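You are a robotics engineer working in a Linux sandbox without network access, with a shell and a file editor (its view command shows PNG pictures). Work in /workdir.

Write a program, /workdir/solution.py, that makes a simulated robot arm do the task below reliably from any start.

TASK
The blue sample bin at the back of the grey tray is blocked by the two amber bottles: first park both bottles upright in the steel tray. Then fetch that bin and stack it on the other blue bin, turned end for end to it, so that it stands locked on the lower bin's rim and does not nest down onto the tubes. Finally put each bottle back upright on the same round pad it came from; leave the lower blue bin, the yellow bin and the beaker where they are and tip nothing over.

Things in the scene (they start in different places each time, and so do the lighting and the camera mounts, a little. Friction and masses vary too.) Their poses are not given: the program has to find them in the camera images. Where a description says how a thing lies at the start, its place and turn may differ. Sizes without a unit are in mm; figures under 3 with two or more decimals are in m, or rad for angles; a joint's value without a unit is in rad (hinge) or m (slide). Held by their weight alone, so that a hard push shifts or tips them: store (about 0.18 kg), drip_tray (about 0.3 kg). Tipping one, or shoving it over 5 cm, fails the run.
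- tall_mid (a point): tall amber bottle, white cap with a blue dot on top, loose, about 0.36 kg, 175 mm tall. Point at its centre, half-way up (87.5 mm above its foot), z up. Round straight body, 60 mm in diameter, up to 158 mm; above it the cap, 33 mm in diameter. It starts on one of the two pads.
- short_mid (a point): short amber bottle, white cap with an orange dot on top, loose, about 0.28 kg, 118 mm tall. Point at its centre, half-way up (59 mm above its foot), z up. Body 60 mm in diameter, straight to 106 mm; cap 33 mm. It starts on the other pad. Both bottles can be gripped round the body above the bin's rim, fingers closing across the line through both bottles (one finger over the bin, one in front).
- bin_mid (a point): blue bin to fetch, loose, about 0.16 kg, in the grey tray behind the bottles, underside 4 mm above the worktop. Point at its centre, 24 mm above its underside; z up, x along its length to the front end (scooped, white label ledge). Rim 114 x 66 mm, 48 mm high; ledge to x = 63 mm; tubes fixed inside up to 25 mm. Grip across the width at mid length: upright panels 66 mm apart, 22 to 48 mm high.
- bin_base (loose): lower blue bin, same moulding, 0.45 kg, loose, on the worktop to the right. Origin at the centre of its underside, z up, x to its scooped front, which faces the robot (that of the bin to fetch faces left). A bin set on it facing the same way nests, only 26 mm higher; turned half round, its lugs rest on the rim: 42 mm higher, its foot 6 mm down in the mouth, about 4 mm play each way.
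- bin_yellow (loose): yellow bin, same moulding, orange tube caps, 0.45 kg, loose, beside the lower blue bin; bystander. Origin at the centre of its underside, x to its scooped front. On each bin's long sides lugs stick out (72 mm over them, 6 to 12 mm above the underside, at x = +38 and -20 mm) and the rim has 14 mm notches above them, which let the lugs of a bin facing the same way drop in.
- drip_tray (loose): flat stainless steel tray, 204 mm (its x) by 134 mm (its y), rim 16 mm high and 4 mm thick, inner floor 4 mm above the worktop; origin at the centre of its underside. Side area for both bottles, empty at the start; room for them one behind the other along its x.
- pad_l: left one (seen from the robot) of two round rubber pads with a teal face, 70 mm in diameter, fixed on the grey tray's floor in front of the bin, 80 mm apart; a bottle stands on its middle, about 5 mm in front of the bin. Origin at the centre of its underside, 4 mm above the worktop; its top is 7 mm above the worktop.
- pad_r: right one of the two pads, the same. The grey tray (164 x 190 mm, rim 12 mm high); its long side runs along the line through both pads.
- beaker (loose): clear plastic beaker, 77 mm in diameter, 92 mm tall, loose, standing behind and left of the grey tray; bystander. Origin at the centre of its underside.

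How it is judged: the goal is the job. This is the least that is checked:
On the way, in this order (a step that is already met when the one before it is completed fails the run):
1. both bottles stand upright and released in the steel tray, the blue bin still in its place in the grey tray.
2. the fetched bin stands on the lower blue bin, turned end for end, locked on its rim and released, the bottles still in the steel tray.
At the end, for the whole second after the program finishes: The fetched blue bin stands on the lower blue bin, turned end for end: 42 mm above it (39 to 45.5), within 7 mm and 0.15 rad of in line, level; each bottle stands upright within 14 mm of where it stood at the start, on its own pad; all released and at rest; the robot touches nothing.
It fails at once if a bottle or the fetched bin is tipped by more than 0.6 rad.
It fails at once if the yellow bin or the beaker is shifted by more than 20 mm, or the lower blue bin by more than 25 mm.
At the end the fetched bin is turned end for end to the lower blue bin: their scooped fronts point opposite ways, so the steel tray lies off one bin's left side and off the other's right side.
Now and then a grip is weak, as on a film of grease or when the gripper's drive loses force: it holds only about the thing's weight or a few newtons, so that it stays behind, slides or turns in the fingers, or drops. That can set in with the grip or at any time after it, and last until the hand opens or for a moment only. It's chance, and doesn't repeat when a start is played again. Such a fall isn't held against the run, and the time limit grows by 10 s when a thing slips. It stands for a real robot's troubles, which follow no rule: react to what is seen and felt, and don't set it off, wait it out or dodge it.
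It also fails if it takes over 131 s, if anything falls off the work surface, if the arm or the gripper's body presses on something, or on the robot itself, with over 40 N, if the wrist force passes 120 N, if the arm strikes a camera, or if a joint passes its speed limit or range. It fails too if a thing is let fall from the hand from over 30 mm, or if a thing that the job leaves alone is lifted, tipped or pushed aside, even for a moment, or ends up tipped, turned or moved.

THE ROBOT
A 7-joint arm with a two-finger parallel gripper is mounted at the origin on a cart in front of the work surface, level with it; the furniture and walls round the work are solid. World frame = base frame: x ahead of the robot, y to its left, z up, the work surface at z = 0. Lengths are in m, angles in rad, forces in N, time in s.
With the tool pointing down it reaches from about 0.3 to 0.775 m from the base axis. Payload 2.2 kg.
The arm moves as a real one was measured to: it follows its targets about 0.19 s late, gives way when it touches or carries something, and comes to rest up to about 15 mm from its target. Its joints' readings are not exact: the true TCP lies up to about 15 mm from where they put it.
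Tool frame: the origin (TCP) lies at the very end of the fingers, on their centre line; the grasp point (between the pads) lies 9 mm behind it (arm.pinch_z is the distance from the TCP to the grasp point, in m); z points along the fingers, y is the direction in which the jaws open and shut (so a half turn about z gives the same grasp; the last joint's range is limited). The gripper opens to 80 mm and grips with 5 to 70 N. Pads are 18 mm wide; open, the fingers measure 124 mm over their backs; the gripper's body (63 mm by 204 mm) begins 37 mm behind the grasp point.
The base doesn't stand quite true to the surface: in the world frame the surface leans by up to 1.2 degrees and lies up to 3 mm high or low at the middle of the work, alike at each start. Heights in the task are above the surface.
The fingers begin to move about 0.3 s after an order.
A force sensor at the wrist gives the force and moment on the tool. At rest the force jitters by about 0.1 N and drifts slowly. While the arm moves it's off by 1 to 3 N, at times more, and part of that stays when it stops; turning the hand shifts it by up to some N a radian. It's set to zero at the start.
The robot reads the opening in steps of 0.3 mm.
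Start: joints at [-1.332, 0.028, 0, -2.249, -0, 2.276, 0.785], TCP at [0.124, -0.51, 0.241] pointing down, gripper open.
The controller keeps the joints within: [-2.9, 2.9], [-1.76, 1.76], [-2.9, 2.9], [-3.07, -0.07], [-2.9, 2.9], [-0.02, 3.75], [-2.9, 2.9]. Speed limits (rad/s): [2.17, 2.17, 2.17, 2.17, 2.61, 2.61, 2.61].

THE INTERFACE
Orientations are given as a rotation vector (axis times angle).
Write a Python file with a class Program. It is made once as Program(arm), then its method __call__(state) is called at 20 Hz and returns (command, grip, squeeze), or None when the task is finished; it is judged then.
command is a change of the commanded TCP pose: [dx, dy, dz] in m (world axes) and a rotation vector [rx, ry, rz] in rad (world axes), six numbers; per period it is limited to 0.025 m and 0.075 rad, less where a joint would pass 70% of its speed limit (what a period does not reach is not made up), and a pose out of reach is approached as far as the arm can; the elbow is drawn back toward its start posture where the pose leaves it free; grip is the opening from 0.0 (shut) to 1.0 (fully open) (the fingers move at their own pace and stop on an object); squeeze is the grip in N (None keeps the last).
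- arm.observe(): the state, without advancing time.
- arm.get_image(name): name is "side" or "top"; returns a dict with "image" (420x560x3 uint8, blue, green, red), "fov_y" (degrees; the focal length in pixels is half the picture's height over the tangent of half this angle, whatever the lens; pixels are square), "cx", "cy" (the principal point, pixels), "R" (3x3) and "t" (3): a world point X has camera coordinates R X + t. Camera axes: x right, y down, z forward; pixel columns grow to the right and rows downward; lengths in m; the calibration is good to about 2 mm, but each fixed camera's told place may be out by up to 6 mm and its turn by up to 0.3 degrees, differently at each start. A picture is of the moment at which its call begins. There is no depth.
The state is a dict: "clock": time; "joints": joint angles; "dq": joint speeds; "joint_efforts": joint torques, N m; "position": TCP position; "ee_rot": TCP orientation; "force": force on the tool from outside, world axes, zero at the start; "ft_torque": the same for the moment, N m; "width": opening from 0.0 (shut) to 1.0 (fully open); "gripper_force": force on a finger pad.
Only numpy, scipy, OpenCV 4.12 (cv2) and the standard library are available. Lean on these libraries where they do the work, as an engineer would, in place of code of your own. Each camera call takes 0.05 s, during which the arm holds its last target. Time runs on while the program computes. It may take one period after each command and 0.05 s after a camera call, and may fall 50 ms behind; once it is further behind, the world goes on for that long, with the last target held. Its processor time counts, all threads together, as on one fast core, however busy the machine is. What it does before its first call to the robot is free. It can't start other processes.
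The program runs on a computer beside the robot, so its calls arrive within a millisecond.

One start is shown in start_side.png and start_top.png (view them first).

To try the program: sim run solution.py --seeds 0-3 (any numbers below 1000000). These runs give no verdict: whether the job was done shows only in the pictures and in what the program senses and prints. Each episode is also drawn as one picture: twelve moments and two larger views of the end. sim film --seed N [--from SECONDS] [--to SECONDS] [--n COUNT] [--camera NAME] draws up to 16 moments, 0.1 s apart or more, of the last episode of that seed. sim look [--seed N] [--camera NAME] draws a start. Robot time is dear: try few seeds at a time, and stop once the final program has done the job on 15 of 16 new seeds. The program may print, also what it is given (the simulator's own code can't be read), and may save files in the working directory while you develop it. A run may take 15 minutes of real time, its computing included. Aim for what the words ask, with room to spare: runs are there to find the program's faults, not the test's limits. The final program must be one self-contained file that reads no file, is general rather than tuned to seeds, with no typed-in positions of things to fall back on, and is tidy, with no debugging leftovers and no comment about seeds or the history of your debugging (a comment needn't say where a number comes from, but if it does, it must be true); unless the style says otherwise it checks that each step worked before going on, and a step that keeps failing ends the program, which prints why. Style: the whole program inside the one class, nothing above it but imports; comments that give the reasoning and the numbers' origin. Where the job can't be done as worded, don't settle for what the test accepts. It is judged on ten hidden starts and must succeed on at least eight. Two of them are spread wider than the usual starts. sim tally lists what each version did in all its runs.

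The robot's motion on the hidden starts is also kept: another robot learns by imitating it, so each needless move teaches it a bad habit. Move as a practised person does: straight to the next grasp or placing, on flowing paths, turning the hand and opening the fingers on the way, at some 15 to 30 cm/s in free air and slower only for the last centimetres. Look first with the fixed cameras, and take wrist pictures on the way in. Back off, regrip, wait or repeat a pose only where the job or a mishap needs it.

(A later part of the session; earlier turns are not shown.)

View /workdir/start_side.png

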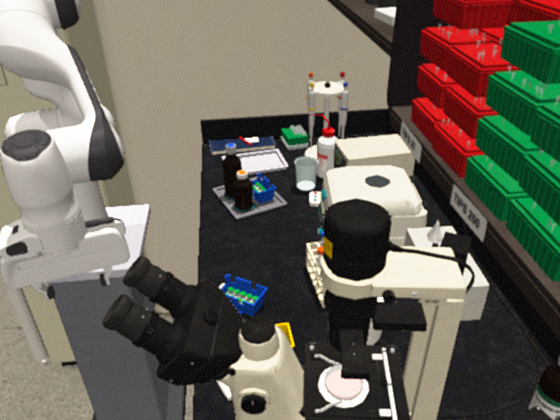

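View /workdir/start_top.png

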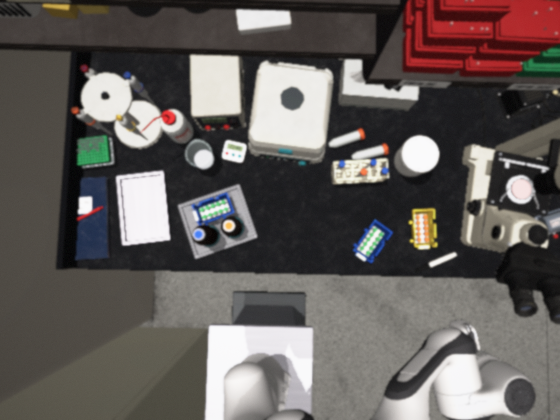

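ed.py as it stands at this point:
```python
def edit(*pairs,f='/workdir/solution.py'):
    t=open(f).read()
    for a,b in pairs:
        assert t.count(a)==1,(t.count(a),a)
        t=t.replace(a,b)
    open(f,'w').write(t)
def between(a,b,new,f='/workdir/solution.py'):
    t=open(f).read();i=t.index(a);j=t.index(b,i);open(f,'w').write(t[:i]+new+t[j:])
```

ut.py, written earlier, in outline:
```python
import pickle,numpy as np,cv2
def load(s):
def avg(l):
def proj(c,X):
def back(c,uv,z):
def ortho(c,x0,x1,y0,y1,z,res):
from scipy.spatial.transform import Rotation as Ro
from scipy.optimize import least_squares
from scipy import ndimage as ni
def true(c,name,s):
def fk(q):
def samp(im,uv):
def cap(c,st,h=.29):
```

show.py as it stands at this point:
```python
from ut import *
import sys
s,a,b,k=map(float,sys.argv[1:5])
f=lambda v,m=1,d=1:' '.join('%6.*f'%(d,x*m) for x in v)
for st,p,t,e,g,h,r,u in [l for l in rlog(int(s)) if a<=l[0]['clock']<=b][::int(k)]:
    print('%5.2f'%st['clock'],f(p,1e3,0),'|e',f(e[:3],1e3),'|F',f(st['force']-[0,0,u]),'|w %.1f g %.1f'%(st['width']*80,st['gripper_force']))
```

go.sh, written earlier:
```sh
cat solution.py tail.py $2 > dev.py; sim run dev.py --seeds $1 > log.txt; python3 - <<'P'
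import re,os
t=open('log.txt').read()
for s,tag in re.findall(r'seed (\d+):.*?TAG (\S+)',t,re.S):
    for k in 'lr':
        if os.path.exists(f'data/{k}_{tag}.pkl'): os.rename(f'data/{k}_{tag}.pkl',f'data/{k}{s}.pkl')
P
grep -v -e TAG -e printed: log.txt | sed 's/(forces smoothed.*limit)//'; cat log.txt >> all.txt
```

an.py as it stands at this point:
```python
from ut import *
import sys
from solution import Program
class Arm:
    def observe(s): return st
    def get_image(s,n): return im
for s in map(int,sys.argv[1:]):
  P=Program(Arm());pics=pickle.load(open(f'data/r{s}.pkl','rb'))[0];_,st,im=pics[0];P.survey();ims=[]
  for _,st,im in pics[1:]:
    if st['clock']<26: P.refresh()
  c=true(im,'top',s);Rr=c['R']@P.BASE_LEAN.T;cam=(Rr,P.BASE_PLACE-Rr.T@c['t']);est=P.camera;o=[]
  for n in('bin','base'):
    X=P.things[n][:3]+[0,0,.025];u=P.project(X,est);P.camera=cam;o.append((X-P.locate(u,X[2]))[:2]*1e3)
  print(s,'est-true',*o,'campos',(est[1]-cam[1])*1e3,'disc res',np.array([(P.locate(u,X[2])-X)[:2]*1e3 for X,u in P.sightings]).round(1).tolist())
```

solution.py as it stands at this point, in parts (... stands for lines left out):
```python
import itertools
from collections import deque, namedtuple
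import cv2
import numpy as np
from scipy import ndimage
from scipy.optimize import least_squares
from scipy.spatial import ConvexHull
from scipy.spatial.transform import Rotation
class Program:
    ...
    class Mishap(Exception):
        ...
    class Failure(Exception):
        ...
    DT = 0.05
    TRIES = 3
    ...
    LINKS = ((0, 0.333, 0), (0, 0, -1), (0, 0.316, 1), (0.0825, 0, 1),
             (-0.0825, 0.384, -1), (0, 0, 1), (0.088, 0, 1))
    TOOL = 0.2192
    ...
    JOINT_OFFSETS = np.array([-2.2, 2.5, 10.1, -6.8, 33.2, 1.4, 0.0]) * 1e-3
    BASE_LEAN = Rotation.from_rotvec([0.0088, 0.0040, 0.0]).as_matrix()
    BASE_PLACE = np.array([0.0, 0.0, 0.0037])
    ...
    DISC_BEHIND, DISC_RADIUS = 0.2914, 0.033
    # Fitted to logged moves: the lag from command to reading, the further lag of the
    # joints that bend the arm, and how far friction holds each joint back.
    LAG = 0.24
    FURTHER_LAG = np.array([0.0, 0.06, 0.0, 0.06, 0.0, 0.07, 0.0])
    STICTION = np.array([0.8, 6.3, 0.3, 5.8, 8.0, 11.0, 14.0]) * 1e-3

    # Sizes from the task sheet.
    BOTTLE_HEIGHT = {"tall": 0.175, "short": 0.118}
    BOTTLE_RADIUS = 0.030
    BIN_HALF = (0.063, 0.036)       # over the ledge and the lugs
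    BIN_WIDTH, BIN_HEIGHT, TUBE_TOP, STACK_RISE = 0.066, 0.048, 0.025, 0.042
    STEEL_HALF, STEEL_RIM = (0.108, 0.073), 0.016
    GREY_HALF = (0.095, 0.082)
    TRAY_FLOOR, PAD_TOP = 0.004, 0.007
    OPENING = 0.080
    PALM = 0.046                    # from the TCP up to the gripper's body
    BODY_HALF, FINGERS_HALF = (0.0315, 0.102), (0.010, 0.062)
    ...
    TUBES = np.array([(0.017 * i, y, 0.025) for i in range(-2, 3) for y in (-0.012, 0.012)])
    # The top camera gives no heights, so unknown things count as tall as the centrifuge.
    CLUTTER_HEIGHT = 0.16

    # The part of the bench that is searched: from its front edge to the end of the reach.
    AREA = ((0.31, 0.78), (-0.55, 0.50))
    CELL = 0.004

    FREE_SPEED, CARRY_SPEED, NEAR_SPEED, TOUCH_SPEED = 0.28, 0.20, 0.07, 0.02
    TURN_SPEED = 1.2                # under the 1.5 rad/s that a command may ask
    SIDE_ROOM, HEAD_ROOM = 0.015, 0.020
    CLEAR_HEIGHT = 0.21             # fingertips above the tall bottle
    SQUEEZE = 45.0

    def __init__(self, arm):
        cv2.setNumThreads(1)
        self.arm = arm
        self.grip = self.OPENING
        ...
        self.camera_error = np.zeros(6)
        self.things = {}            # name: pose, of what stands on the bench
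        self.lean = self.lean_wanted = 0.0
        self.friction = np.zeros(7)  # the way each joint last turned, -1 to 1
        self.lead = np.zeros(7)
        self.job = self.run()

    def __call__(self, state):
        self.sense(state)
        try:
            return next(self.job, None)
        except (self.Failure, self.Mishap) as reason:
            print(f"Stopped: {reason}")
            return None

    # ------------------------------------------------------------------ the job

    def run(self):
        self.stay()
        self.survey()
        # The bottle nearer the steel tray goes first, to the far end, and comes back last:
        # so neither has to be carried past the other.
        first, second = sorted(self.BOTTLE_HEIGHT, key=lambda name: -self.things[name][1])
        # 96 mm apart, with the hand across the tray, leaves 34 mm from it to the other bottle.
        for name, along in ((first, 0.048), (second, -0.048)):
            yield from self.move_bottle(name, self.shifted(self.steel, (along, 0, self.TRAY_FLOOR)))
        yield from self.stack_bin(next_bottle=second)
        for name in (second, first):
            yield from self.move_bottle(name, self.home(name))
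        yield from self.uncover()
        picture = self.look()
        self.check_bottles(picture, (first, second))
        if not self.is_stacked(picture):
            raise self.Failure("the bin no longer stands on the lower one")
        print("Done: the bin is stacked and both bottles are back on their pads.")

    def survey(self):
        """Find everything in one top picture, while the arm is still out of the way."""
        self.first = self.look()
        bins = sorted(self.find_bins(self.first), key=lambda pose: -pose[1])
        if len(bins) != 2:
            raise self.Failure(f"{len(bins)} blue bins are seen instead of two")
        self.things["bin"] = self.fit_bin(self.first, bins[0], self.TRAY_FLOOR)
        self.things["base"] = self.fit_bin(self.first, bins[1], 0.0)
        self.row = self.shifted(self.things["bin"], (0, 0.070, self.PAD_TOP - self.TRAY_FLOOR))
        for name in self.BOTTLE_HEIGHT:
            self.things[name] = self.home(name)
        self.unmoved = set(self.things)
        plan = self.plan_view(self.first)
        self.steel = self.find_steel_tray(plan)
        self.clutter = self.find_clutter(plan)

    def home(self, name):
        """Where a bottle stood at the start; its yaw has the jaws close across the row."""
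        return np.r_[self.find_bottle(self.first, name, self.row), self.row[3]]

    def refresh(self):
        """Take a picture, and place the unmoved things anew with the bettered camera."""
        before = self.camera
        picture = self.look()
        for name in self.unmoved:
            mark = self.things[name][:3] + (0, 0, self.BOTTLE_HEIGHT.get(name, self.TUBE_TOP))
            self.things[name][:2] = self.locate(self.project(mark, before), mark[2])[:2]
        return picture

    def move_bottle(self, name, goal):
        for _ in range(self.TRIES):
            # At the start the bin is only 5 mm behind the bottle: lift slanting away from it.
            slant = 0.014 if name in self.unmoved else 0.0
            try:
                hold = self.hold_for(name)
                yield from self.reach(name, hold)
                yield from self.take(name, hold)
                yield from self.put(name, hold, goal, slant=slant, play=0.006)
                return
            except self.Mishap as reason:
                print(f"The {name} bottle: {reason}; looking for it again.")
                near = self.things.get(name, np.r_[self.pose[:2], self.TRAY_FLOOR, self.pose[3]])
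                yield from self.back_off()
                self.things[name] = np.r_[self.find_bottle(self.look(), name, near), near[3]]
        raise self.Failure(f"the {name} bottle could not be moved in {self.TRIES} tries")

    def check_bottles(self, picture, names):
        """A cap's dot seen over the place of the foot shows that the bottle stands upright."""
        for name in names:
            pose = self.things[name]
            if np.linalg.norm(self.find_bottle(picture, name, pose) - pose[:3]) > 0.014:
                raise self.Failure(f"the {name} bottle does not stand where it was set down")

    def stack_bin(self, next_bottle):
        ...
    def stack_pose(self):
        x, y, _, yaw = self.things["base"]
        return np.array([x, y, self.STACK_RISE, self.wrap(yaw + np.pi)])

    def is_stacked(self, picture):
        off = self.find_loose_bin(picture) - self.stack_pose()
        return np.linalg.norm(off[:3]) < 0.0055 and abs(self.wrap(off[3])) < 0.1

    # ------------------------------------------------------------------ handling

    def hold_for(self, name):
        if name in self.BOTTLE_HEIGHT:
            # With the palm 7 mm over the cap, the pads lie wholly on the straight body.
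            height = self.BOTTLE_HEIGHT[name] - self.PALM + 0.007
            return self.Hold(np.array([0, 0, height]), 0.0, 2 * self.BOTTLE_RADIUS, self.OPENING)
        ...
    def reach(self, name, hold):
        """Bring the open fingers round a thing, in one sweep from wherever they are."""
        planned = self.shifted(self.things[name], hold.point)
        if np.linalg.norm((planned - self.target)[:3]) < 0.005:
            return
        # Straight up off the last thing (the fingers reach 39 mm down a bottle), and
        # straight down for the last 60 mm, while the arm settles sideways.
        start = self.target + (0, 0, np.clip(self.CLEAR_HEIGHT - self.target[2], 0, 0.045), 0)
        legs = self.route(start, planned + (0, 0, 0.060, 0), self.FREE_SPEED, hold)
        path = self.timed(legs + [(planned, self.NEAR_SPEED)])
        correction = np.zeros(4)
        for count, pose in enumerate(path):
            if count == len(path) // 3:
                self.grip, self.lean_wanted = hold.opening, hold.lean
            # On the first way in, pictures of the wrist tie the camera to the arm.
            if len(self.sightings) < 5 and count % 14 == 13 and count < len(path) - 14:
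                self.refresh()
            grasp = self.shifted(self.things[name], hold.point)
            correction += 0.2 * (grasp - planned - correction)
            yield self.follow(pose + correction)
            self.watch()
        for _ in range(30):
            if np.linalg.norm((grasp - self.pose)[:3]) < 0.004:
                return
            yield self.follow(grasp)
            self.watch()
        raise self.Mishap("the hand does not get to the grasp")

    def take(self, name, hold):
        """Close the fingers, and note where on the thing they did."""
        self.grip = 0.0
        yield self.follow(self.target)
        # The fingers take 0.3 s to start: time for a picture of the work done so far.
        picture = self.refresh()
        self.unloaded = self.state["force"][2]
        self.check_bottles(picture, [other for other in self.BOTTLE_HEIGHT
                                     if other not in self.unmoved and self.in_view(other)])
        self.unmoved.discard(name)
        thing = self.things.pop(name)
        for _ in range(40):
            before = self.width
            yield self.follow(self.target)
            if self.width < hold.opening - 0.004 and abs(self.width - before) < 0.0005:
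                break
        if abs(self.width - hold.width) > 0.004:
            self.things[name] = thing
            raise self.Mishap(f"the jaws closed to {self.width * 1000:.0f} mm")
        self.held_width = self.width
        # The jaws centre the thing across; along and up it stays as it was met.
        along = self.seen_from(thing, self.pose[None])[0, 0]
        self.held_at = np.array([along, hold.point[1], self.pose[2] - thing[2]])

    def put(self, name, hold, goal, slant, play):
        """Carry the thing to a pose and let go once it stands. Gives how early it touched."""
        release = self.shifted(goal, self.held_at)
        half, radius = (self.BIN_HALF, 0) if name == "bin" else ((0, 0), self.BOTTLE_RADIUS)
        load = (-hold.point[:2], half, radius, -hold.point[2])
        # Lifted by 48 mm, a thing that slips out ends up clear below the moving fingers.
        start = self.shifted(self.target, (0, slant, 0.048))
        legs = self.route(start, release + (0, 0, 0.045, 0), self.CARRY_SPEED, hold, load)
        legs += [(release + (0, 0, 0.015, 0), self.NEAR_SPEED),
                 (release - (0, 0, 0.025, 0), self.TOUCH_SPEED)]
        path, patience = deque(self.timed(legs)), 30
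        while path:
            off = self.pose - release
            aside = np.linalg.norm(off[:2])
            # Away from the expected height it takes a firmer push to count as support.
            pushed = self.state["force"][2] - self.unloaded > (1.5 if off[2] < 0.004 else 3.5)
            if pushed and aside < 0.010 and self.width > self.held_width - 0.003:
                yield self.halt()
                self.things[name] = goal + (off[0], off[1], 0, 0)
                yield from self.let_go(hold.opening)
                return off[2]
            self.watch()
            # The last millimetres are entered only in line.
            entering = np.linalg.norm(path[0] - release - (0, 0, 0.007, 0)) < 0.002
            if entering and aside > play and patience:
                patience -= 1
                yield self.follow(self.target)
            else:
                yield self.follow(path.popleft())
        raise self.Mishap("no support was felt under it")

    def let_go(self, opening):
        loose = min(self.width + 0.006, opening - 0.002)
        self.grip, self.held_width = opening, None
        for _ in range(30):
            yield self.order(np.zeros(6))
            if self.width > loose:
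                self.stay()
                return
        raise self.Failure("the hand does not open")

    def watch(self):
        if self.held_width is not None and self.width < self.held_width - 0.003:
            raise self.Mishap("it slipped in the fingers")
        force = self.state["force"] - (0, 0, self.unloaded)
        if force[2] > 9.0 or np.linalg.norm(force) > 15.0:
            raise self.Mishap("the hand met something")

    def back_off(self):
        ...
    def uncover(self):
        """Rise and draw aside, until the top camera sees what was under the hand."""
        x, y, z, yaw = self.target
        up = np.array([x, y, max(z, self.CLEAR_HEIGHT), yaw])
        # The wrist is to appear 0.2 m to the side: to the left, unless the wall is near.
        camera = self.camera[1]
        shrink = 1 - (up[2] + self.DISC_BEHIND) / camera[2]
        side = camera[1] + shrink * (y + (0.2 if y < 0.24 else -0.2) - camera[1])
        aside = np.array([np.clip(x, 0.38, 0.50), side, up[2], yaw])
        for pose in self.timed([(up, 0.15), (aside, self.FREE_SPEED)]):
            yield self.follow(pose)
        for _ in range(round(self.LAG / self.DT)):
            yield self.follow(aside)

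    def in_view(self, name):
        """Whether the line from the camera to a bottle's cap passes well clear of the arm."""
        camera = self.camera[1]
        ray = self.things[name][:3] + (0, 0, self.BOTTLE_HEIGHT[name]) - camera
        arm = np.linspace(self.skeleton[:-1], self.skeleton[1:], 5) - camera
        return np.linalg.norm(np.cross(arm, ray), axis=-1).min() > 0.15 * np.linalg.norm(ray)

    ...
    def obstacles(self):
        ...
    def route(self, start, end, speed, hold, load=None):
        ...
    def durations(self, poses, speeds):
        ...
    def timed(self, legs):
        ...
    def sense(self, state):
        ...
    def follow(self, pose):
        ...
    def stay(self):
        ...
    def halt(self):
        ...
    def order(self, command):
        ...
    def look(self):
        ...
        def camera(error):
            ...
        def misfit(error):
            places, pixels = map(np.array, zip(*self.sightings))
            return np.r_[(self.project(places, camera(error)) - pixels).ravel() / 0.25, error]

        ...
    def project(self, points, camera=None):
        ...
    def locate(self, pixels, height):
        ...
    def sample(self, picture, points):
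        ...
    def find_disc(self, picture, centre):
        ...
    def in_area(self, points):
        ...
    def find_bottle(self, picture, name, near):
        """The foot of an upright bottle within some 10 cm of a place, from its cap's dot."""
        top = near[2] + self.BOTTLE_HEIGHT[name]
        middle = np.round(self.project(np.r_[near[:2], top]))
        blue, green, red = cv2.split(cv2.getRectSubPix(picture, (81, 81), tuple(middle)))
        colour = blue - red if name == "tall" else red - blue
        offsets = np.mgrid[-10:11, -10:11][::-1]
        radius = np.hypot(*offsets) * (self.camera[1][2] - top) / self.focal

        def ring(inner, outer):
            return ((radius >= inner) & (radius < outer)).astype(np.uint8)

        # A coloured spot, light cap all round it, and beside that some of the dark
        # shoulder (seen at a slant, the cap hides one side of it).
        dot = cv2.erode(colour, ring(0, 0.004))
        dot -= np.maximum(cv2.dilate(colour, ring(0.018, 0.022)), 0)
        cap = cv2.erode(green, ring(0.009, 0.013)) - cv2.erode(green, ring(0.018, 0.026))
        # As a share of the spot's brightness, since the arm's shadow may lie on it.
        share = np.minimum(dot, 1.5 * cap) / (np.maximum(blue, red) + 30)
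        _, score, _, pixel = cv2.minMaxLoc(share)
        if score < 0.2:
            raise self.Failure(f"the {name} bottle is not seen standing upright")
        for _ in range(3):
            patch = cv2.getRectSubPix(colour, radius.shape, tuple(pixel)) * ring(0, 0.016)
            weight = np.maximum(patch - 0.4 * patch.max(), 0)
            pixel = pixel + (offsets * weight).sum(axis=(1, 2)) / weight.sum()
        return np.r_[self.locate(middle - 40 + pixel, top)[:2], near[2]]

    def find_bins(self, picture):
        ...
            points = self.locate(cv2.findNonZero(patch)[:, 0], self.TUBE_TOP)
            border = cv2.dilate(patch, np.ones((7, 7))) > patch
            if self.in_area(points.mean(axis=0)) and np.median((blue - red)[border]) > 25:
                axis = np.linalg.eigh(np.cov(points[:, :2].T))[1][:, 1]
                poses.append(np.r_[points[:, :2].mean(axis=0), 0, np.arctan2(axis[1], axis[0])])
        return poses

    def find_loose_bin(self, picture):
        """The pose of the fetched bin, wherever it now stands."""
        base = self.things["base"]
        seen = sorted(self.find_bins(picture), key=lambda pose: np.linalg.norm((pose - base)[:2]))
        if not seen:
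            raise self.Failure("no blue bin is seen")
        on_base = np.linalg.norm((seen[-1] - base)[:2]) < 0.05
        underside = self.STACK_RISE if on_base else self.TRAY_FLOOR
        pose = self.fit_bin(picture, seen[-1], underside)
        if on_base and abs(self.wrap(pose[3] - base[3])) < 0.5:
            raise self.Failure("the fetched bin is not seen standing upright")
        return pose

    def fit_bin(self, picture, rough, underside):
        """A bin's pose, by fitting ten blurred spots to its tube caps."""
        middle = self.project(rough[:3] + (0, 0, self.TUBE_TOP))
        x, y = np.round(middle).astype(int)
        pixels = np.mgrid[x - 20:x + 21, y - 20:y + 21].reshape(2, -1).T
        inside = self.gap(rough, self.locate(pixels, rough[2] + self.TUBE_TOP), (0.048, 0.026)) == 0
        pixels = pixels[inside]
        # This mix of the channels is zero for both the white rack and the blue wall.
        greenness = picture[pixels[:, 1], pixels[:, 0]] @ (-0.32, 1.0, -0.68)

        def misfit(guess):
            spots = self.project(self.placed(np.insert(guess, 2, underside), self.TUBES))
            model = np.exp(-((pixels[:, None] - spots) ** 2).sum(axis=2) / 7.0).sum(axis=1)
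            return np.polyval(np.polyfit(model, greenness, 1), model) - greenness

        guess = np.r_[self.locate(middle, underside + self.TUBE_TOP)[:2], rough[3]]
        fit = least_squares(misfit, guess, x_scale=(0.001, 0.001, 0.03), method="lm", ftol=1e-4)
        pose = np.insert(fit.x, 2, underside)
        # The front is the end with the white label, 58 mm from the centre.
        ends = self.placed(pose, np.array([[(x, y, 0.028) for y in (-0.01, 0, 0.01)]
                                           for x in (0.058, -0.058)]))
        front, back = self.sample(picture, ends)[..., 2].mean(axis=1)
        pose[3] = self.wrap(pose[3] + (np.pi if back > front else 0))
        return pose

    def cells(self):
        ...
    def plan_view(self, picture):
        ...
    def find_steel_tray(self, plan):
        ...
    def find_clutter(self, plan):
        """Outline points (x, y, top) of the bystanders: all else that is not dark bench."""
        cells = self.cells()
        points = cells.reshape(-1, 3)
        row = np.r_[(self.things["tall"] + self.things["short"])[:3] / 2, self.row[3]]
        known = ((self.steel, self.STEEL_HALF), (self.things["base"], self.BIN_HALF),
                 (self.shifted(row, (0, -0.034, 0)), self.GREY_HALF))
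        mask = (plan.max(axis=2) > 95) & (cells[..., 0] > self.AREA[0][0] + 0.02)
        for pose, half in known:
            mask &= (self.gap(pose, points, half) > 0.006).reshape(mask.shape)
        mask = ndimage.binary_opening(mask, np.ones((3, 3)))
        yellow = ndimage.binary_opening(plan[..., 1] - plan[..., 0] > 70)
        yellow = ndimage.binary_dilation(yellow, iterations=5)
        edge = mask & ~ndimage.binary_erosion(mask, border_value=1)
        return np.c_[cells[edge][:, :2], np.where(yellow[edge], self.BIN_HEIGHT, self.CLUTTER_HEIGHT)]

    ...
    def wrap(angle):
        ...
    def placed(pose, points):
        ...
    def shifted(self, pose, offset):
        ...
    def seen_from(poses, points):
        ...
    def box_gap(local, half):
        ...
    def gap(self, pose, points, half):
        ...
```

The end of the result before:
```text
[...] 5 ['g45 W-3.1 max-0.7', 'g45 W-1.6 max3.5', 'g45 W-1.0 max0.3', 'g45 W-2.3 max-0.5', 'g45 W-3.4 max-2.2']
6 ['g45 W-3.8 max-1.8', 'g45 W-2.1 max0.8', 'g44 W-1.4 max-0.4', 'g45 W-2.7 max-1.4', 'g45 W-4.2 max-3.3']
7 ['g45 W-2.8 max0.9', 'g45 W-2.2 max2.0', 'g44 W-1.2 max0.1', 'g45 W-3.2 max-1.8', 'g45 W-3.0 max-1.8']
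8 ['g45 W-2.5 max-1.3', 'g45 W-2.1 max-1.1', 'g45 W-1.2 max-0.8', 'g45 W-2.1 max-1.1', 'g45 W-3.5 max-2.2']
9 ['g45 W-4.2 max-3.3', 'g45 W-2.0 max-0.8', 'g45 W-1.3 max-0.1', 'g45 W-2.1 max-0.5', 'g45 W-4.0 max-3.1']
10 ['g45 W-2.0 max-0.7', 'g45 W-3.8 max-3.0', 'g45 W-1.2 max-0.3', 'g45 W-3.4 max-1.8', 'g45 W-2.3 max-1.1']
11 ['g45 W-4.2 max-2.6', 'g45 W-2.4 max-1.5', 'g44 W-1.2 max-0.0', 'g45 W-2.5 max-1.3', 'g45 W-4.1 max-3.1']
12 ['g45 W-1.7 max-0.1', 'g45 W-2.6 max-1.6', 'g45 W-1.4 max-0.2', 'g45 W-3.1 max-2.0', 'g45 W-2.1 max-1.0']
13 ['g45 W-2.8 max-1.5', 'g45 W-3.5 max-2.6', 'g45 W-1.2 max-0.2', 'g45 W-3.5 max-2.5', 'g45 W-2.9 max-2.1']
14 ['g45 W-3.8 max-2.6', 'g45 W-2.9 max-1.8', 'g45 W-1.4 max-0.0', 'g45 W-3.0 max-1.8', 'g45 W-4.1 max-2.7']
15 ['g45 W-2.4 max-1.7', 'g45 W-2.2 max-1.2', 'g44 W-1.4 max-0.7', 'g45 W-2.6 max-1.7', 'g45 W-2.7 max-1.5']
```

```bash
cd /workdir; python3 - <<'E'
from ed import *
between("    def run(self):","    def survey(",'''    def run(self):
        self.stay()
        self.survey()
        # The bottle nearer the steel tray goes first, to the far end, and comes back last:
        # so neither has to be carried past the other.
        first, second = sorted(self.BOTTLE_HEIGHT, key=lambda name: -self.things[name][1])
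        # 96 mm apart, the bottles stand 20 mm from the rim, and the hand, turned across
        # the tray, 34 mm from the other bottle.
        far, near = (self.shifted(self.steel, (x, 0, self.TRAY_FLOOR)) for x in (0.048, -0.048))
        yield from self.transfer(first, lambda: far, 0.016, following=second)
        yield from self.transfer(second, lambda: near, 0.016, following="bin")
        yield from self.transfer("bin", self.stack_pose, 0.0055, following=second)
        yield from self.transfer(second, lambda: self.home(second), 0.009, following=first)
        yield from self.transfer(first, lambda: self.home(first), 0.009)
        print("Done: the bin is stacked and both bottles are back on their pads.")

''')
between("    def home(self","    def refresh(",'''    def home(self, name):
        """Where a bottle stood at the start; its yaw has the jaws close across the row."""
        pose = self.find_bottle(self.first_picture, name, self.row)
        if pose is None:
            raise self.Failure(f"the {name} is not seen in front of the bin")
        return pose

    def stack_pose(self):
        x, y, _, yaw = self.things["lower bin"]
        return np.array([x, y, self.STACK_RISE, self.wrap(yaw + np.pi)])

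''')
between("    def move_bottle(","    # ------------------------------------------------------------------ handling",'''    def transfer(self, name, goal, tolerance, following=None):
        """Move a thing to goal(), and see that it stands there; if not, try again.

        The goal is a function because it is worked out with the latest camera pose.
        """
        for _ in range(self.TRIES):
            smooth = False
            try:
                hold = self.hold_for(name)
                yield from self.reach(name, hold)
                yield from self.take(name, hold)
                early = yield from self.put(name, hold, goal())
                if early > 0.004:
                    raise self.Mishap(f"it touched down {early * 1000:.0f} mm early")
                smooth = True
                # The hand hides its work: look at it from the next grasp, before gripping.
                if following:
                    yield from self.reach(following, self.hold_for(following))
                else:
                    yield from self.uncover()
            except self.Mishap as reason:
                print(f"Moving the {name}: {reason}.")
                self.lost_at = np.r_[self.pose[:2], self.TRAY_FLOOR, self.pose[3]]
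                yield from self.back_off()
            off = self.find_again(name) - goal()
            there = np.linalg.norm(off[:2]) < tolerance
            if name == "bin":
                # With its foot on the rim, a bin stops 6 mm early and leans so that it
                # looks only some 2 mm out of line.
                there &= abs(self.wrap(off[3])) < 0.1 and (smooth or np.linalg.norm(off[:2]) < 0.002)
            if there:
                return
            print(f"The {name} is not in its place yet.")
        raise self.Failure(f"the {name} could not be put in its place in {self.TRIES} tries")

    def find_again(self, name):
        """Look where a thing that was handled now stands."""
        picture = self.refresh()
        felt = self.things.get(name)
        if name == "bin":
            seen = self.find_fetched_bin(picture)
        else:
            seen = self.find_bottle(picture, name, self.lost_at if felt is None else felt)
        if seen is not None:
            self.things[name] = seen
        elif felt is None or self.in_view(name):
            raise self.Failure(f"the {name} is not seen standing upright")
        return self.things[name]

''')
between("    def take(","    def let_go(",'''    def take(self, name, hold):
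        """Close the fingers, and note where on the thing they did."""
        self.grip = 0.0
        yield self.follow(self.target)
        self.unloaded = self.state["force"][2]
        for _ in range(25):
            before = self.width
            yield self.follow(self.target)
            firm = self.state["gripper_force"] > self.SQUEEZE / 2
            if firm and abs(self.width - before) < 0.0005:
                break
        self.unmoved.discard(name)
        if abs(self.width - hold.width) > 0.004:
            raise self.Mishap(f"the jaws closed to {self.width * 1000:.0f} mm")
        if not firm:
            raise self.Mishap("the grip is weak")
        self.held_width = self.width
        # The jaws centre the thing across; along and up it stays as it was met.
        thing = self.things.pop(name)
        along = self.seen_from(thing, self.pose[None])[0, 0]
        self.held_at = np.array([along, hold.point[1], self.pose[2] - thing[2]])

    def put(self, name, hold, goal):
        """Carry the thing to a pose and let go once it stands. Gives how early it touched."""
        release = self.shifted(goal, self.held_at)
        half, radius = (self.BIN_HALF, 0) if name == "bin" else ((0, 0), self.BOTTLE_RADIUS)
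        load = (-hold.point[:2], half, radius, -hold.point[2])
        # Lifted by 48 mm, a thing that slips out ends up clear below the moving fingers.
        # At first the bin is only 5 mm behind the bottles, so they slant away from it.
        start = self.shifted(self.target, (0, 0.014 if "bin" in self.unmoved else 0, 0.048))
        legs = self.route(start, release + (0, 0, 0.045, 0), self.CARRY_SPEED, hold, load)
        # The arm keeps its line best while it creeps on steadily, so that no joint sticks.
        # The bin, with 4 mm of play, gets a second of that before it enters the mouth.
        creep = 0.034 if name == "bin" else 0.014
        legs += [(release + (0, 0, creep, 0), self.NEAR_SPEED),
                 (release - (0, 0, 0.030, 0), self.TOUCH_SPEED)]
        for pose in self.timed(legs):
            yield self.follow(pose)
            off = self.pose - release
            # Away from the expected height it takes a firmer push to count as support.
            pushed = self.state["force"][2] - self.unloaded > (1.5 if off[2] < 0.004 else 3.5)
            if pushed and np.linalg.norm(off[:2]) < 0.010 and not self.slipped():
                yield self.halt()
                self.things[name] = goal + (off[0], off[1], 0, 0)
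                yield from self.let_go(hold.opening)
                return off[2]
            self.watch()
        raise self.Mishap("no support was felt under it")

''')
between("        # The wrist is to appear","        aside = np.array([np.clip","""        # Clear the line of sight over the hand's whole height: to the left, unless the
        # wall is near.
        camera = self.camera[1]
        sight = y + (camera[1] - y) * np.array([0, up[2] + self.DISC_BEHIND]) / camera[2]
        side = sight.max() + 0.13 if y < 0.27 else sight.min() - 0.15
""")
between("    def find_loose_bin(","    def fit_bin(",'''    def find_fetched_bin(self, picture):
        """The pose of the fetched bin wherever it stands upright, or None."""
        lower = self.things["lower bin"]
        rough = max(self.find_bins(picture), key=lambda pose: np.linalg.norm((pose - lower)[:2]),
                    default=None)
        if rough is None:
            return None
        on_top = np.linalg.norm((rough - lower)[:2]) < 0.05
        pose = self.fit_bin(picture, rough, self.STACK_RISE if on_top else self.TRAY_FLOOR)
        is_lower = on_top and abs(self.wrap(pose[3] - lower[3])) < 0.5
        return None if is_lower else pose

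''')
edit(("""    def watch(self):
        if self.held_width is not None and self.width < self.held_width - 0.003:
""","""    def slipped(self):
        return self.held_width is not None and self.width < self.held_width - 0.003

    def watch(self):
        if self.slipped():
"""),
("""            raise self.Failure(f"the {name} bottle is not seen standing upright")\n""","            return None\n"),
("top)[:2], near[2]]","top)[:2], near[2:]]"),
('"""The foot of an upright bottle within some 10 cm of a place, from its cap\'s dot."""','"""The pose of an upright bottle within some 10 cm of a pose, or None."""'),
('{"tall": 0.175, "short": 0.118}','{"tall bottle": 0.175, "short bottle": 0.118}'),('name == "tall"','name == "tall bottle"'),
("""        row = np.r_[(self.things["tall"] + self.things["short"])[:3] / 2, self.row[3]]\n""","""        row = np.mean([self.things[name] for name in self.BOTTLE_HEIGHT], axis=0)\n"""),
("+ (0, 0, self.BOTTLE_HEIGHT[name]) - camera","+ (0, 0, self.BOTTLE_HEIGHT.get(name, self.TUBE_TOP)) - camera"),
("to a bottle's cap passes","to a thing's caps passes"),
("0.28, 0.20, 0.07, 0.02","0.28, 0.20, 0.07, 0.03"),("0.015, 0.020\n","0.015, 0.028\n"),
("len(self.sightings) < 5 and count % 14 == 13 and count < len(path) - 14","len(self.unmoved) == 4 and count % 14 == 13 and count < len(path) - 14"),
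)
t=open('solution.py').read().replace('self.things["base"]','self.things["lower bin"]').replace('self.first)','self.first_picture)').replace('self.first,','self.first_picture,').replace('self.first =','self.first_picture =');open('solution.py','w').write(t)
between("    def check_bottles","    def __call__","""    def find_again(s,n):
        f=s.things.get(n);r=super().find_again(n)
        if n=='bin': g=s.stack_pose();s._say('     STACK',(s.seen_from(g,r[None])*1e3).round(1),'%.3f'%s.wrap(r[3]-g[3]))
        else: s._say('     seen',r.round(3) if f is None else 'HIDDEN' if f is r else ((r-f)[:2]*1e3).round(1))
        return r
""",f='tail.py')
E
cat > an3.py <<'E'
from ut import *
import sys
from solution import Program
class Arm:
    def observe(s): return st
    def get_image(s,n): return im
D={s:(pickle.load(open(f'data/r{s}.pkl','rb')),rlog(s)) for s in [0,1]+list(range(3,16))}
src=open('solution.py').read()
for sig,dq5,skip in((.25,0,0),(.12,0,0),(.25,0,1),(.12,0,1),(.25,-5,1),(.5,0,1)):
  ns={};exec(src.replace('.ravel() / 0.25','.ravel() / %f'%sig),ns);o=[]
  for s,((pics,ev),L) in D.items():
    P=ns['Program'](Arm());P.JOINT_OFFSETS=P.JOINT_OFFSETS+[0,0,0,0,dq5*1e-3,0,0];_,st,im=pics[0];P.survey()
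    if skip:P.sightings.clear()
    t=[t for t,a in ev if a[:2]==('gripped','bin')][0];t2=[u for u,a in ev if u>t and a[0]=='  down'][0]
    for _,st,im in pics[1:]:
        if st['clock']<t: P.refresh()
    at=lambda t:(P.sense(min(L,key=lambda l:abs(l[0]['clock']-t))[0]),P.pose)[1]
    b=P.fit_bin(pics[-1][2]['image'].astype(np.float32),P.stack_pose(),.042)
    o.append((P.seen_from(at(t2-.25),b[None])-P.seen_from(at(t),P.things['bin'][None]))[0,0]*1e3)
  print(sig,dq5,skip,np.round(o,1),np.mean(o).round(2),np.std(o).round(2))
E
python3 an3.py
```

```text
0.25 0 0 [-0.4  0.9  1.8 -0.7 -0.3  2.2  2.3 -0.3 -0.7 -2.5  0.2 -0.   0.6  0.7 -0.2] 0.24 1.21
0.12 0 0 [-1.   1.   1.2 -0.6 -0.8  1.5  1.7  0.4 -0.7 -2.6  0.9 -1.  -0.4 -0.6  0.6] -0.03 1.14
0.25 0 1 [-0.4  0.6  2.1 -0.7 -0.3  2.2  2.3 -0.5 -0.7 -2.5  0.2 -0.3  0.7  0.7 -0.8] 0.17 1.27
0.12 0 1 [-1.   0.7  1.7 -0.6 -0.8  1.5  1.7 -0.  -0.7 -2.6  0.9 -1.2 -0.5 -0.6 -0. ] -0.11 1.16
0.25 -5 1 [-0.8  0.7  1.7 -1.  -0.5  1.9  1.7 -0.9 -1.  -3.1  0.1 -0.8  0.3  0.7 -0.9] -0.12 1.3
0.5 0 1 [-0.1  0.6  2.4 -0.6  0.   2.5  2.5 -0.8 -0.5 -2.6 -0.3  0.   1.   1.3 -1.3] 0.27 1.42
```

```bash
cd /workdir; python3 - <<'E'
from ed import *
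between("    def refresh(","    def transfer(",'''    def refresh(self):
        """Take a picture, and place what the survey saw anew with the bettered camera."""
        before = self.camera
        picture = self.look()

        def anew(places, height):
            points = np.insert(places[..., :2], 2, height, axis=-1)
            places[..., :2] = self.locate(self.project(points, before), height)[..., :2]

        anew(self.steel, 0.0)
        anew(self.clutter, 0.0)
        for name in self.unmoved:
            anew(self.things[name], self.BOTTLE_HEIGHT.get(name, self.TUBE_TOP))
        return picture

''')
between("        # 96 mm apart","        yield from self.transfer(\"bin\"",'''        yield from self.transfer(first, lambda: self.slot(+1), 0.016, following=second)
        yield from self.transfer(second, lambda: self.slot(-1), 0.016, following="bin")
''')
edit((".ravel() / 0.25",".ravel() / 0.15"),
("    def stack_pose(",'''    def slot(self, end):
        """A place at the steel tray's far (+1) or near (-1) end, with the hand across it.

        At 48 mm from the middle a bottle is 20 mm from the rim, and the hand's body is
        34 mm from the other bottle.
        """
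        return self.shifted(self.steel, (0.048 * end, 0, self.TRAY_FLOOR))

    def stack_pose('''))
E
cat > inj.py <<'E'

_B2=Program
class Program(_B2):
    _n=0;_open=(0,0)
    def put(s,name,hold,goal):
        s._n+=1
        # put number: time of a brief opening, or an offset of the goal
        plan={'-0.06580':{1:.05,4:(0,.008)},'-0.07211':{1:1.3,4:1.5},'-0.06072':{2:1.4,4:(-.008,0)},'-0.07067':{2:.1,4:.1,7:1.2}}[s._tag].get(s._n)
        if isinstance(plan,tuple): goal=s.shifted(goal,(*plan,0))
        elif plan: s._open=(s.state['clock']+plan,s.state['clock']+plan+.12)
        if plan: s._say('INJECT',plan)
        return (yield from super().put(name,hold,goal))
    def order(s,c):
        c,g,q=super().order(c)
        return c,(min(1,s.width/.08+.05) if s._open[0]<=s.state['clock']<s._open[1] else g),q
E
sh go.sh 0-3 inj.py
```

```text
seed 0: ran (54.47 s, 0.07 s of it while the program computed)
  peaks : {'wrist_N': 8.64, 'joint_speed': 0.59}
    5.02 gripped short bottle w 59.1 err [ 1.1 -0.8  2.  -0.7] n 4
    5.02 INJECT 0.05
    8.67   down [-0.4  0.9] early 2.5
    12.02      seen [ 0.2 -0.8]
    12.72 gripped tall bottle w 59.1 err [ 0.7 -0.5  1.4  1.4] n 5
    16.92   down [1.7 0.4] early 0.5
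    20.32      seen [ 1.4 -1.4]
    21.02 gripped bin w 5.8 err [ 1.4 -0.7  0.7  4.2] n 6
    25.12   down [0.2 0.4] early -0.5
    28.87      STACK [[1.2 0.6]] 0.000
    29.57 gripped tall bottle w 59.1 err [0.3 0.3 0.8 0.8] n 7
    29.57 INJECT (0, 0.008)
    33.72   down [ 1.1 -0.2] early -0.0
    37.12      seen [-2.8 -0.3]
    The tall bottle is not in its place yet.
    41.22 gripped tall bottle w 59.1 err [ 0.7 -0.8  1.3  1.7] n 8
    41.72   down [-8.3  1.8] early -0.0
    45.12      seen [-0.8  0.3]
    The tall bottle is not in its place yet.
    49.22 gripped tall bottle w 59.1 err [ 0.7 -0.6  1.3  1.3] n 8
    49.72   down [-8.3  1.8] early -0.0
    53.12      seen [-0.8  0.3]
    The tall bottle is not in its place yet.
    Stopped: the tall bottle could not be put in its place in 3 tries
seed 1: ran (11.06 s, 0.06 s of it while the program computed)
  peaks : {'wrist_N': 5.92, 'joint_speed': 0.58}
    5.01 gripped short bottle w 59.1 err [ 1.3 -0.7  2.1  2.2] n 5
    5.01 INJECT 1.3
    Moving the short bottle: it slipped in the fingers.
    6.91 BACKOFF
    Stopped: the short bottle is not seen standing upright
seed 2: ran (18.71 s, 0.06 s of it while the program computed)
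  peaks : {'wrist_N': 5.83, 'joint_speed': 0.56}
    4.81 gripped short bottle w 59.1 err [ 2.  -0.3  1.8  4.3] n 5
    8.76   down [0.5 0.6] early 0.6
    12.26      seen [ 2.3 -1.6]
    12.96 gripped tall bottle w 59.1 err [ 0.2 -0.1  0.9  0.5] n 6
    12.96 INJECT 1.4
    Moving the tall bottle: it slipped in the fingers.
    14.96 BACKOFF
    Stopped: the tall bottle is not seen standing upright
seed 3: ran (58.71 s, 0.06 s of it while the program computed)
  peaks : {'wrist_N': 9.59, 'joint_speed': 0.64}
    5.26 gripped short bottle w 59.1 err [ 1.8 -0.4  2.   1.6] n 6
    9.16   down [ 0.4 -0.7] early 0.4
    12.81      seen [ 1.8 -0.3]
    13.51 gripped tall bottle w 59.1 err [ 0.5 -0.5  1.3  5.1] n 7
    13.51 INJECT 0.1
    17.41   down [3.  0.9] early 7.6
    Moving the tall bottle: it touched down 8 mm early.
    17.41 BACKOFF
    20.26      seen [-1.8 -1.4]
    23.81 gripped bin w 65.4 err [ 1.4 -0.2  1.4  6. ] n 8
    Moving the bin: it slipped in the fingers.
    24.66 BACKOFF
    27.86      STACK [[-165.   433.7]] 1.916
    The bin is not in its place yet.
    30.61 gripped bin w 65.4 err [ 1.9  0.4  1.7 -1.3] n 9
    30.61 INJECT 0.1
    35.71   down [ 1.4 -0.5] early 4.3
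    Moving the bin: it touched down 4 mm early.
    35.71 BACKOFF
    38.86      STACK [[1.6 0.3]] -0.003
    42.81 gripped tall bottle w 59.1 err [2.6 0.6 0.8 0.9] n 10
    46.76   down [-1.3 -0.6] early -0.1
    50.41      seen [-1.8 -0.9]
    51.11 gripped short bottle w 59.1 err [ 0.5  0.9  1.2 -9.6] n 10
    55.21   down [2.4 2.1] early -0.5
    57.36      seen [0.1 0.1]
    Done: the bin is stacked and both bottles are back on their pads.
seed 0 drawn, picture: /workdir/pics/film_51_0.png
seed 1 drawn, picture: /workdir/pics/film_51_1.png
seed 2 drawn, picture: /workdir/pics/film_51_2.png
seed 3 drawn, picture: /workdir/pics/film_51_3.png
4 run
```

```bash
cd /workdir; python3 show.py 3 23.6 25.4 1; echo; python3 show.py 1 6.3 7.6 1;echo; python3 show.py 2 14.4 15.6 2; sim film --seed 1 --from 6.5 --to 7.6 --n 12 --camera side;  python3 - <<'E'
from ut import *
cv2.imwrite('pics/a.png',np.vstack([cv2.resize(pickle.load(open(f'data/r{s}.pkl','rb'))[0][-1][2]['image'][150:290,110:390],None,fx=4,fy=4,interpolation=cv2.INTER_CUBIC) for s in(1,2)]))
E
ls -t pics | head -3
```

View /workdir/pics/a.png

```text
23.61    532     94     30   1518 |e   -1.4    0.3   -1.8 |F   -0.2   -0.5    0.1 |w 77.9 g 0.0
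23.66    532     94     30   1518 |e   -1.4    0.2   -1.7 |F   -0.2   -0.4    0.3 |w 73.9 g 0.0
23.71    532     94     30   1517 |e   -1.3    0.2   -1.5 |F   -0.4   -0.4   -0.0 |w 69.1 g 0.0
23.76    532     94     29   1516 |e   -1.3    0.2   -1.4 |F   -0.9   -0.0    1.7 |w 65.4 g 45.0
23.81    532     94     29   1515 |e   -1.4    0.2   -1.4 |F   -0.6   -0.2    1.2 |w 65.4 g 45.0
23.86    532     94     29   1514 |e   -1.4    0.3   -1.4 |F   -0.4   -0.0    1.1 |w 65.4 g 45.0
23.91    532     94     29   1513 |e   -1.4    0.3   -1.4 |F   -0.5   -0.2    1.3 |w 65.4 g 45.0
23.96    532     94     29   1512 |e   -1.4    0.3   -1.4 |F   -0.7   -0.2    0.6 |w 65.4 g 19.0
24.01    532     94     29   1511 |e   -1.4    0.3   -1.4 |F   -0.3   -0.2    0.5 |w 65.6 g 4.9
24.06    532     94     29   1511 |e   -1.4    0.3   -1.3 |F   -0.5   -0.3    0.1 |w 65.6 g 4.0
24.11    532     94     29   1510 |e   -1.4    0.3   -1.1 |F   -0.5   -0.5    0.2 |w 65.6 g 3.9
24.16    532     94     29   1510 |e   -1.4    0.3   -0.6 |F   -0.4   -0.6   -0.1 |w 65.6 g 3.9
24.21    532     94     29   1510 |e   -1.4    0.3    0.3 |F   -0.4   -0.4    0.2 |w 65.6 g 3.9
24.26    532     94     29   1511 |e   -1.4    0.3    1.6 |F   -0.5   -0.4   -0.3 |w 65.6 g 3.9
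24.31    532     94     30   1511 |e   -1.6    0.2    3.3 |F   -0.9   -0.5   -0.8 |w 65.6 g 3.9
24.36    532     95     31   1511 |e   -1.8    0.0    4.9 |F   -0.8   -0.5   -0.9 |w 65.6 g 3.8
24.41    532     95     33   1511 |e   -2.0   -0.2    6.3 |F   -0.8   -0.2   -0.8 |w 65.6 g 3.9
24.46    532     95     36   1511 |e   -2.2   -0.3    7.0 |F   -1.0   -0.4   -0.6 |w 65.6 g 3.9
24.51    533     95     40   1511 |e   -2.5   -0.5    7.1 |F   -1.0   -0.4   -0.2 |w 65.6 g 3.8
24.56    533     95     45   1509 |e   -2.8   -0.5    6.5 |F   -0.8    0.1   -0.4 |w 65.6 g 3.9
24.61    533     95     50   1504 |e   -3.1   -0.3    5.4 |F   -0.4    0.2   -0.0 |w 65.4 g 3.8
24.66    534     94     56   1496 |e    0.0    0.0    0.0 |F   -0.4    0.0    0.5 |w 58.6 g 0.0
24.71    534     92     62   1484 |e   -0.2    1.9   -5.6 |F    0.3   -0.7    0.7 |w 48.5 g 0.0
24.76    534     89     67   1471 |e   -0.2    4.4  -10.6 |F   -0.2   -1.7    1.5 |w 38.7 g 0.0
24.81    534     88     70   1469 |e    0.1    5.8  -13.8 |F   -0.2   -1.5    1.6 |w 28.7 g 0.0
24.86    533     88     70   1469 |e    1.1    5.7  -14.3 |F   -0.2   -0.5    1.2 |w 18.9 g 0.0
24.91    531     89     69   1471 |e    2.7    4.8  -12.9 |F   -0.2   -0.6    0.5 |w 8.8 g 0.0
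24.96    529     90     67   1474 |e    4.6    3.7  -10.8 |F   -0.8   -0.5    0.8 |w 3.0 g 0.0
25.01    527     91     65   1477 |e    6.3    2.4   -8.4 |F   -0.5    0.0    0.6 |w 1.0 g 0.0
25.06    526     92     62   1480 |e    7.7    1.1   -6.0 |F   -0.2    0.6    0.3 |w 0.5 g 0.0
25.11    525     93     60   1482 |e    7.7    1.1   -6.0 |F   -0.3    0.2   -0.0 |w 0.5 g 0.0
25.16    524     94     58   1484 |e    7.7    1.1   -6.0 |F   -0.6   -0.1   -0.5 |w 0.5 g 0.0
25.21    523     94     57   1486 |e    7.7    1.1   -6.0 |F   -0.6   -0.4    0.1 |w 0.5 g 0.0
25.26    523     94     56   1487 |e    7.7    1.1   -6.0 |F   -0.2   -0.8   -0.2 |w 0.5 g 0.0
25.31    523     94     56   1488 |e    7.7    1.1   -6.0 |F   -0.5   -0.4    0.0 |w 0.5 g 0.0
25.36    523     94     56   1488 |e    7.7    1.1   -6.0 |F   -0.1   -0.5    0.1 |w 0.5 g 0.0

 6.31    477    114    134    939 |e    3.9    0.1   -1.3 |F   -0.5    1.2   -3.4 |w 59.1 g 44.9
 6.36    476    123    134    886 |e    5.9   -0.2   -1.3 |F   -0.9    2.0   -3.5 |w 59.1 g 44.9
 6.41    477    132    134    830 |e    7.0   -0.6   -1.4 |F   -0.4    2.2   -2.5 |w 59.1 g 44.9
 6.46    478    141    134    772 |e    7.4   -0.8   -1.6 |F   -0.6    1.6   -3.7 |w 59.1 g 44.9
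 6.51    480    150    134    712 |e    7.1   -0.9   -1.8 |F   -0.1    1.3   -3.1 |w 59.1 g 44.9
 6.56    483    158    134    651 |e    6.2   -0.8   -1.9 |F   -0.3    2.2   -2.8 |w 59.1 g 44.9
 6.61    485    166    134    589 |e    5.2   -0.4   -2.0 |F   -0.4    1.7   -3.6 |w 59.1 g 44.9
 6.66    488    174    134    527 |e    3.8    0.0   -2.1 |F   -0.6    0.9   -0.7 |w 61.1 g 0.0
 6.71    492    183    135    465 |e    2.0    0.4   -2.8 |F   -0.9    0.1    0.9 |w 62.4 g 0.0
 6.76    495    191    135    403 |e    0.5    0.7   -3.7 |F    0.5    1.2    0.3 |w 62.9 g 0.0
 6.81    498    199    136    340 |e   -0.7    0.9   -4.4 |F    0.3    1.8   -1.0 |w 60.8 g 0.0
 6.86    500    208    136    277 |e   -1.3    0.9   -4.9 |F    0.8    2.2   -0.1 |w 56.8 g 0.0
 6.91    502    217    136    214 |e    0.0    0.0    0.0 |F   -0.2    1.2   -0.3 |w 52.3 g 0.0
 6.96    503    225    136    153 |e   -1.4   -8.7    0.5 |F   -0.6    2.0    0.3 |w 47.5 g 0.0
 7.01    504    233    135    100 |e   -2.5  -16.7    1.5 |F    0.4    2.9    0.1 |w 42.5 g 0.0
 7.06    504    238    133     82 |e   -2.6  -21.3    3.2 |F    0.9    4.0   -0.2 |w 37.5 g 0.0
 7.11    504    238    131     79 |e   -1.7  -21.3    5.1 |F   -0.2    3.6   -0.3 |w 32.7 g 0.0
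 7.16    503    235    129     80 |e   -1.3  -18.3    6.6 |F   -0.4    2.7   -0.4 |w 27.7 g 0.0
 7.21    503    231    128     88 |e   -1.7  -14.1    7.8 |F   -0.3    1.4   -0.6 |w 22.6 g 0.0
 7.26    504    226    127    101 |e   -2.4   -9.5    8.6 |F    0.1    0.9   -0.7 |w 17.6 g 0.0
 7.31    505    222    127    116 |e   -3.4   -5.3    8.9 |F    0.0    0.7   -0.2 |w 12.8 g 0.0
 7.36    506    219    127    131 |e   -3.4   -5.3    8.9 |F   -0.2    0.5   -0.1 |w 7.8 g 0.0
 7.41    507    216    128    144 |e   -3.4   -5.3    8.9 |F    0.4    0.3   -0.2 |w 3.3 g 0.0
 7.46    507    215    130    155 |e   -3.4   -5.3    8.9 |F    0.6    0.7    0.1 |w 1.0 g 0.0
 7.51    507    215    131    163 |e   -3.4   -5.3    8.9 |F    0.1    0.8    0.2 |w 0.5 g 0.0
 7.56    506    214    132    168 |e   -3.4   -5.3    8.9 |F    0.1    1.3   -0.1 |w 0.5 g 0.0

14.41    430     21    190    740 |e    5.4    0.9    0.1 |F   -0.3   -0.2   -4.5 |w 59.1 g 45.0
14.51    432     41    189    670 |e    6.6    0.3    0.2 |F   -0.8    0.1   -4.8 |w 59.1 g 45.0
14.61    437     61    190    599 |e    5.6    0.3   -0.4 |F   -0.4    0.7   -4.2 |w 59.1 g 45.0
14.71    443     80    190    527 |e    3.2    0.7   -1.4 |F    0.0    0.9   -0.6 |w 61.1 g 0.0
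14.81    451     99    193    455 |e   -0.5    0.8   -4.7 |F    0.1    0.2    0.2 |w 62.9 g 0.0
14.91    456    120    196    384 |e   -2.4    0.4   -7.2 |F   -0.6    0.3    0.6 |w 56.8 g 0.0
15.01    460    140    196    314 |e   -1.6  -10.3    0.3 |F   -0.5   -0.1    0.7 |w 47.5 g 0.0
15.11    462    156    193    276 |e   -3.3  -26.6    2.5 |F   -0.4    3.7    0.5 |w 37.5 g 0.0
15.21    461    156    190    277 |e   -2.4  -26.1    5.9 |F   -0.0    2.0   -0.7 |w 27.7 g 0.0
15.31    462    147    188    282 |e   -3.4  -17.5    7.4 |F   -0.4    0.6    0.4 |w 17.6 g 0.0
15.41    464    138    188    292 |e   -4.4  -12.7    7.8 |F    0.3   -0.3    0.3 |w 7.8 g 0.0
15.51    464    132    189    304 |e   -4.4  -12.7    7.8 |F   -0.4    0.3    0.3 |w 1.0 g 0.0
picture: /workdir/pics/part_1_1.png
a.png
part_1_1.png
film_51_3.png
```

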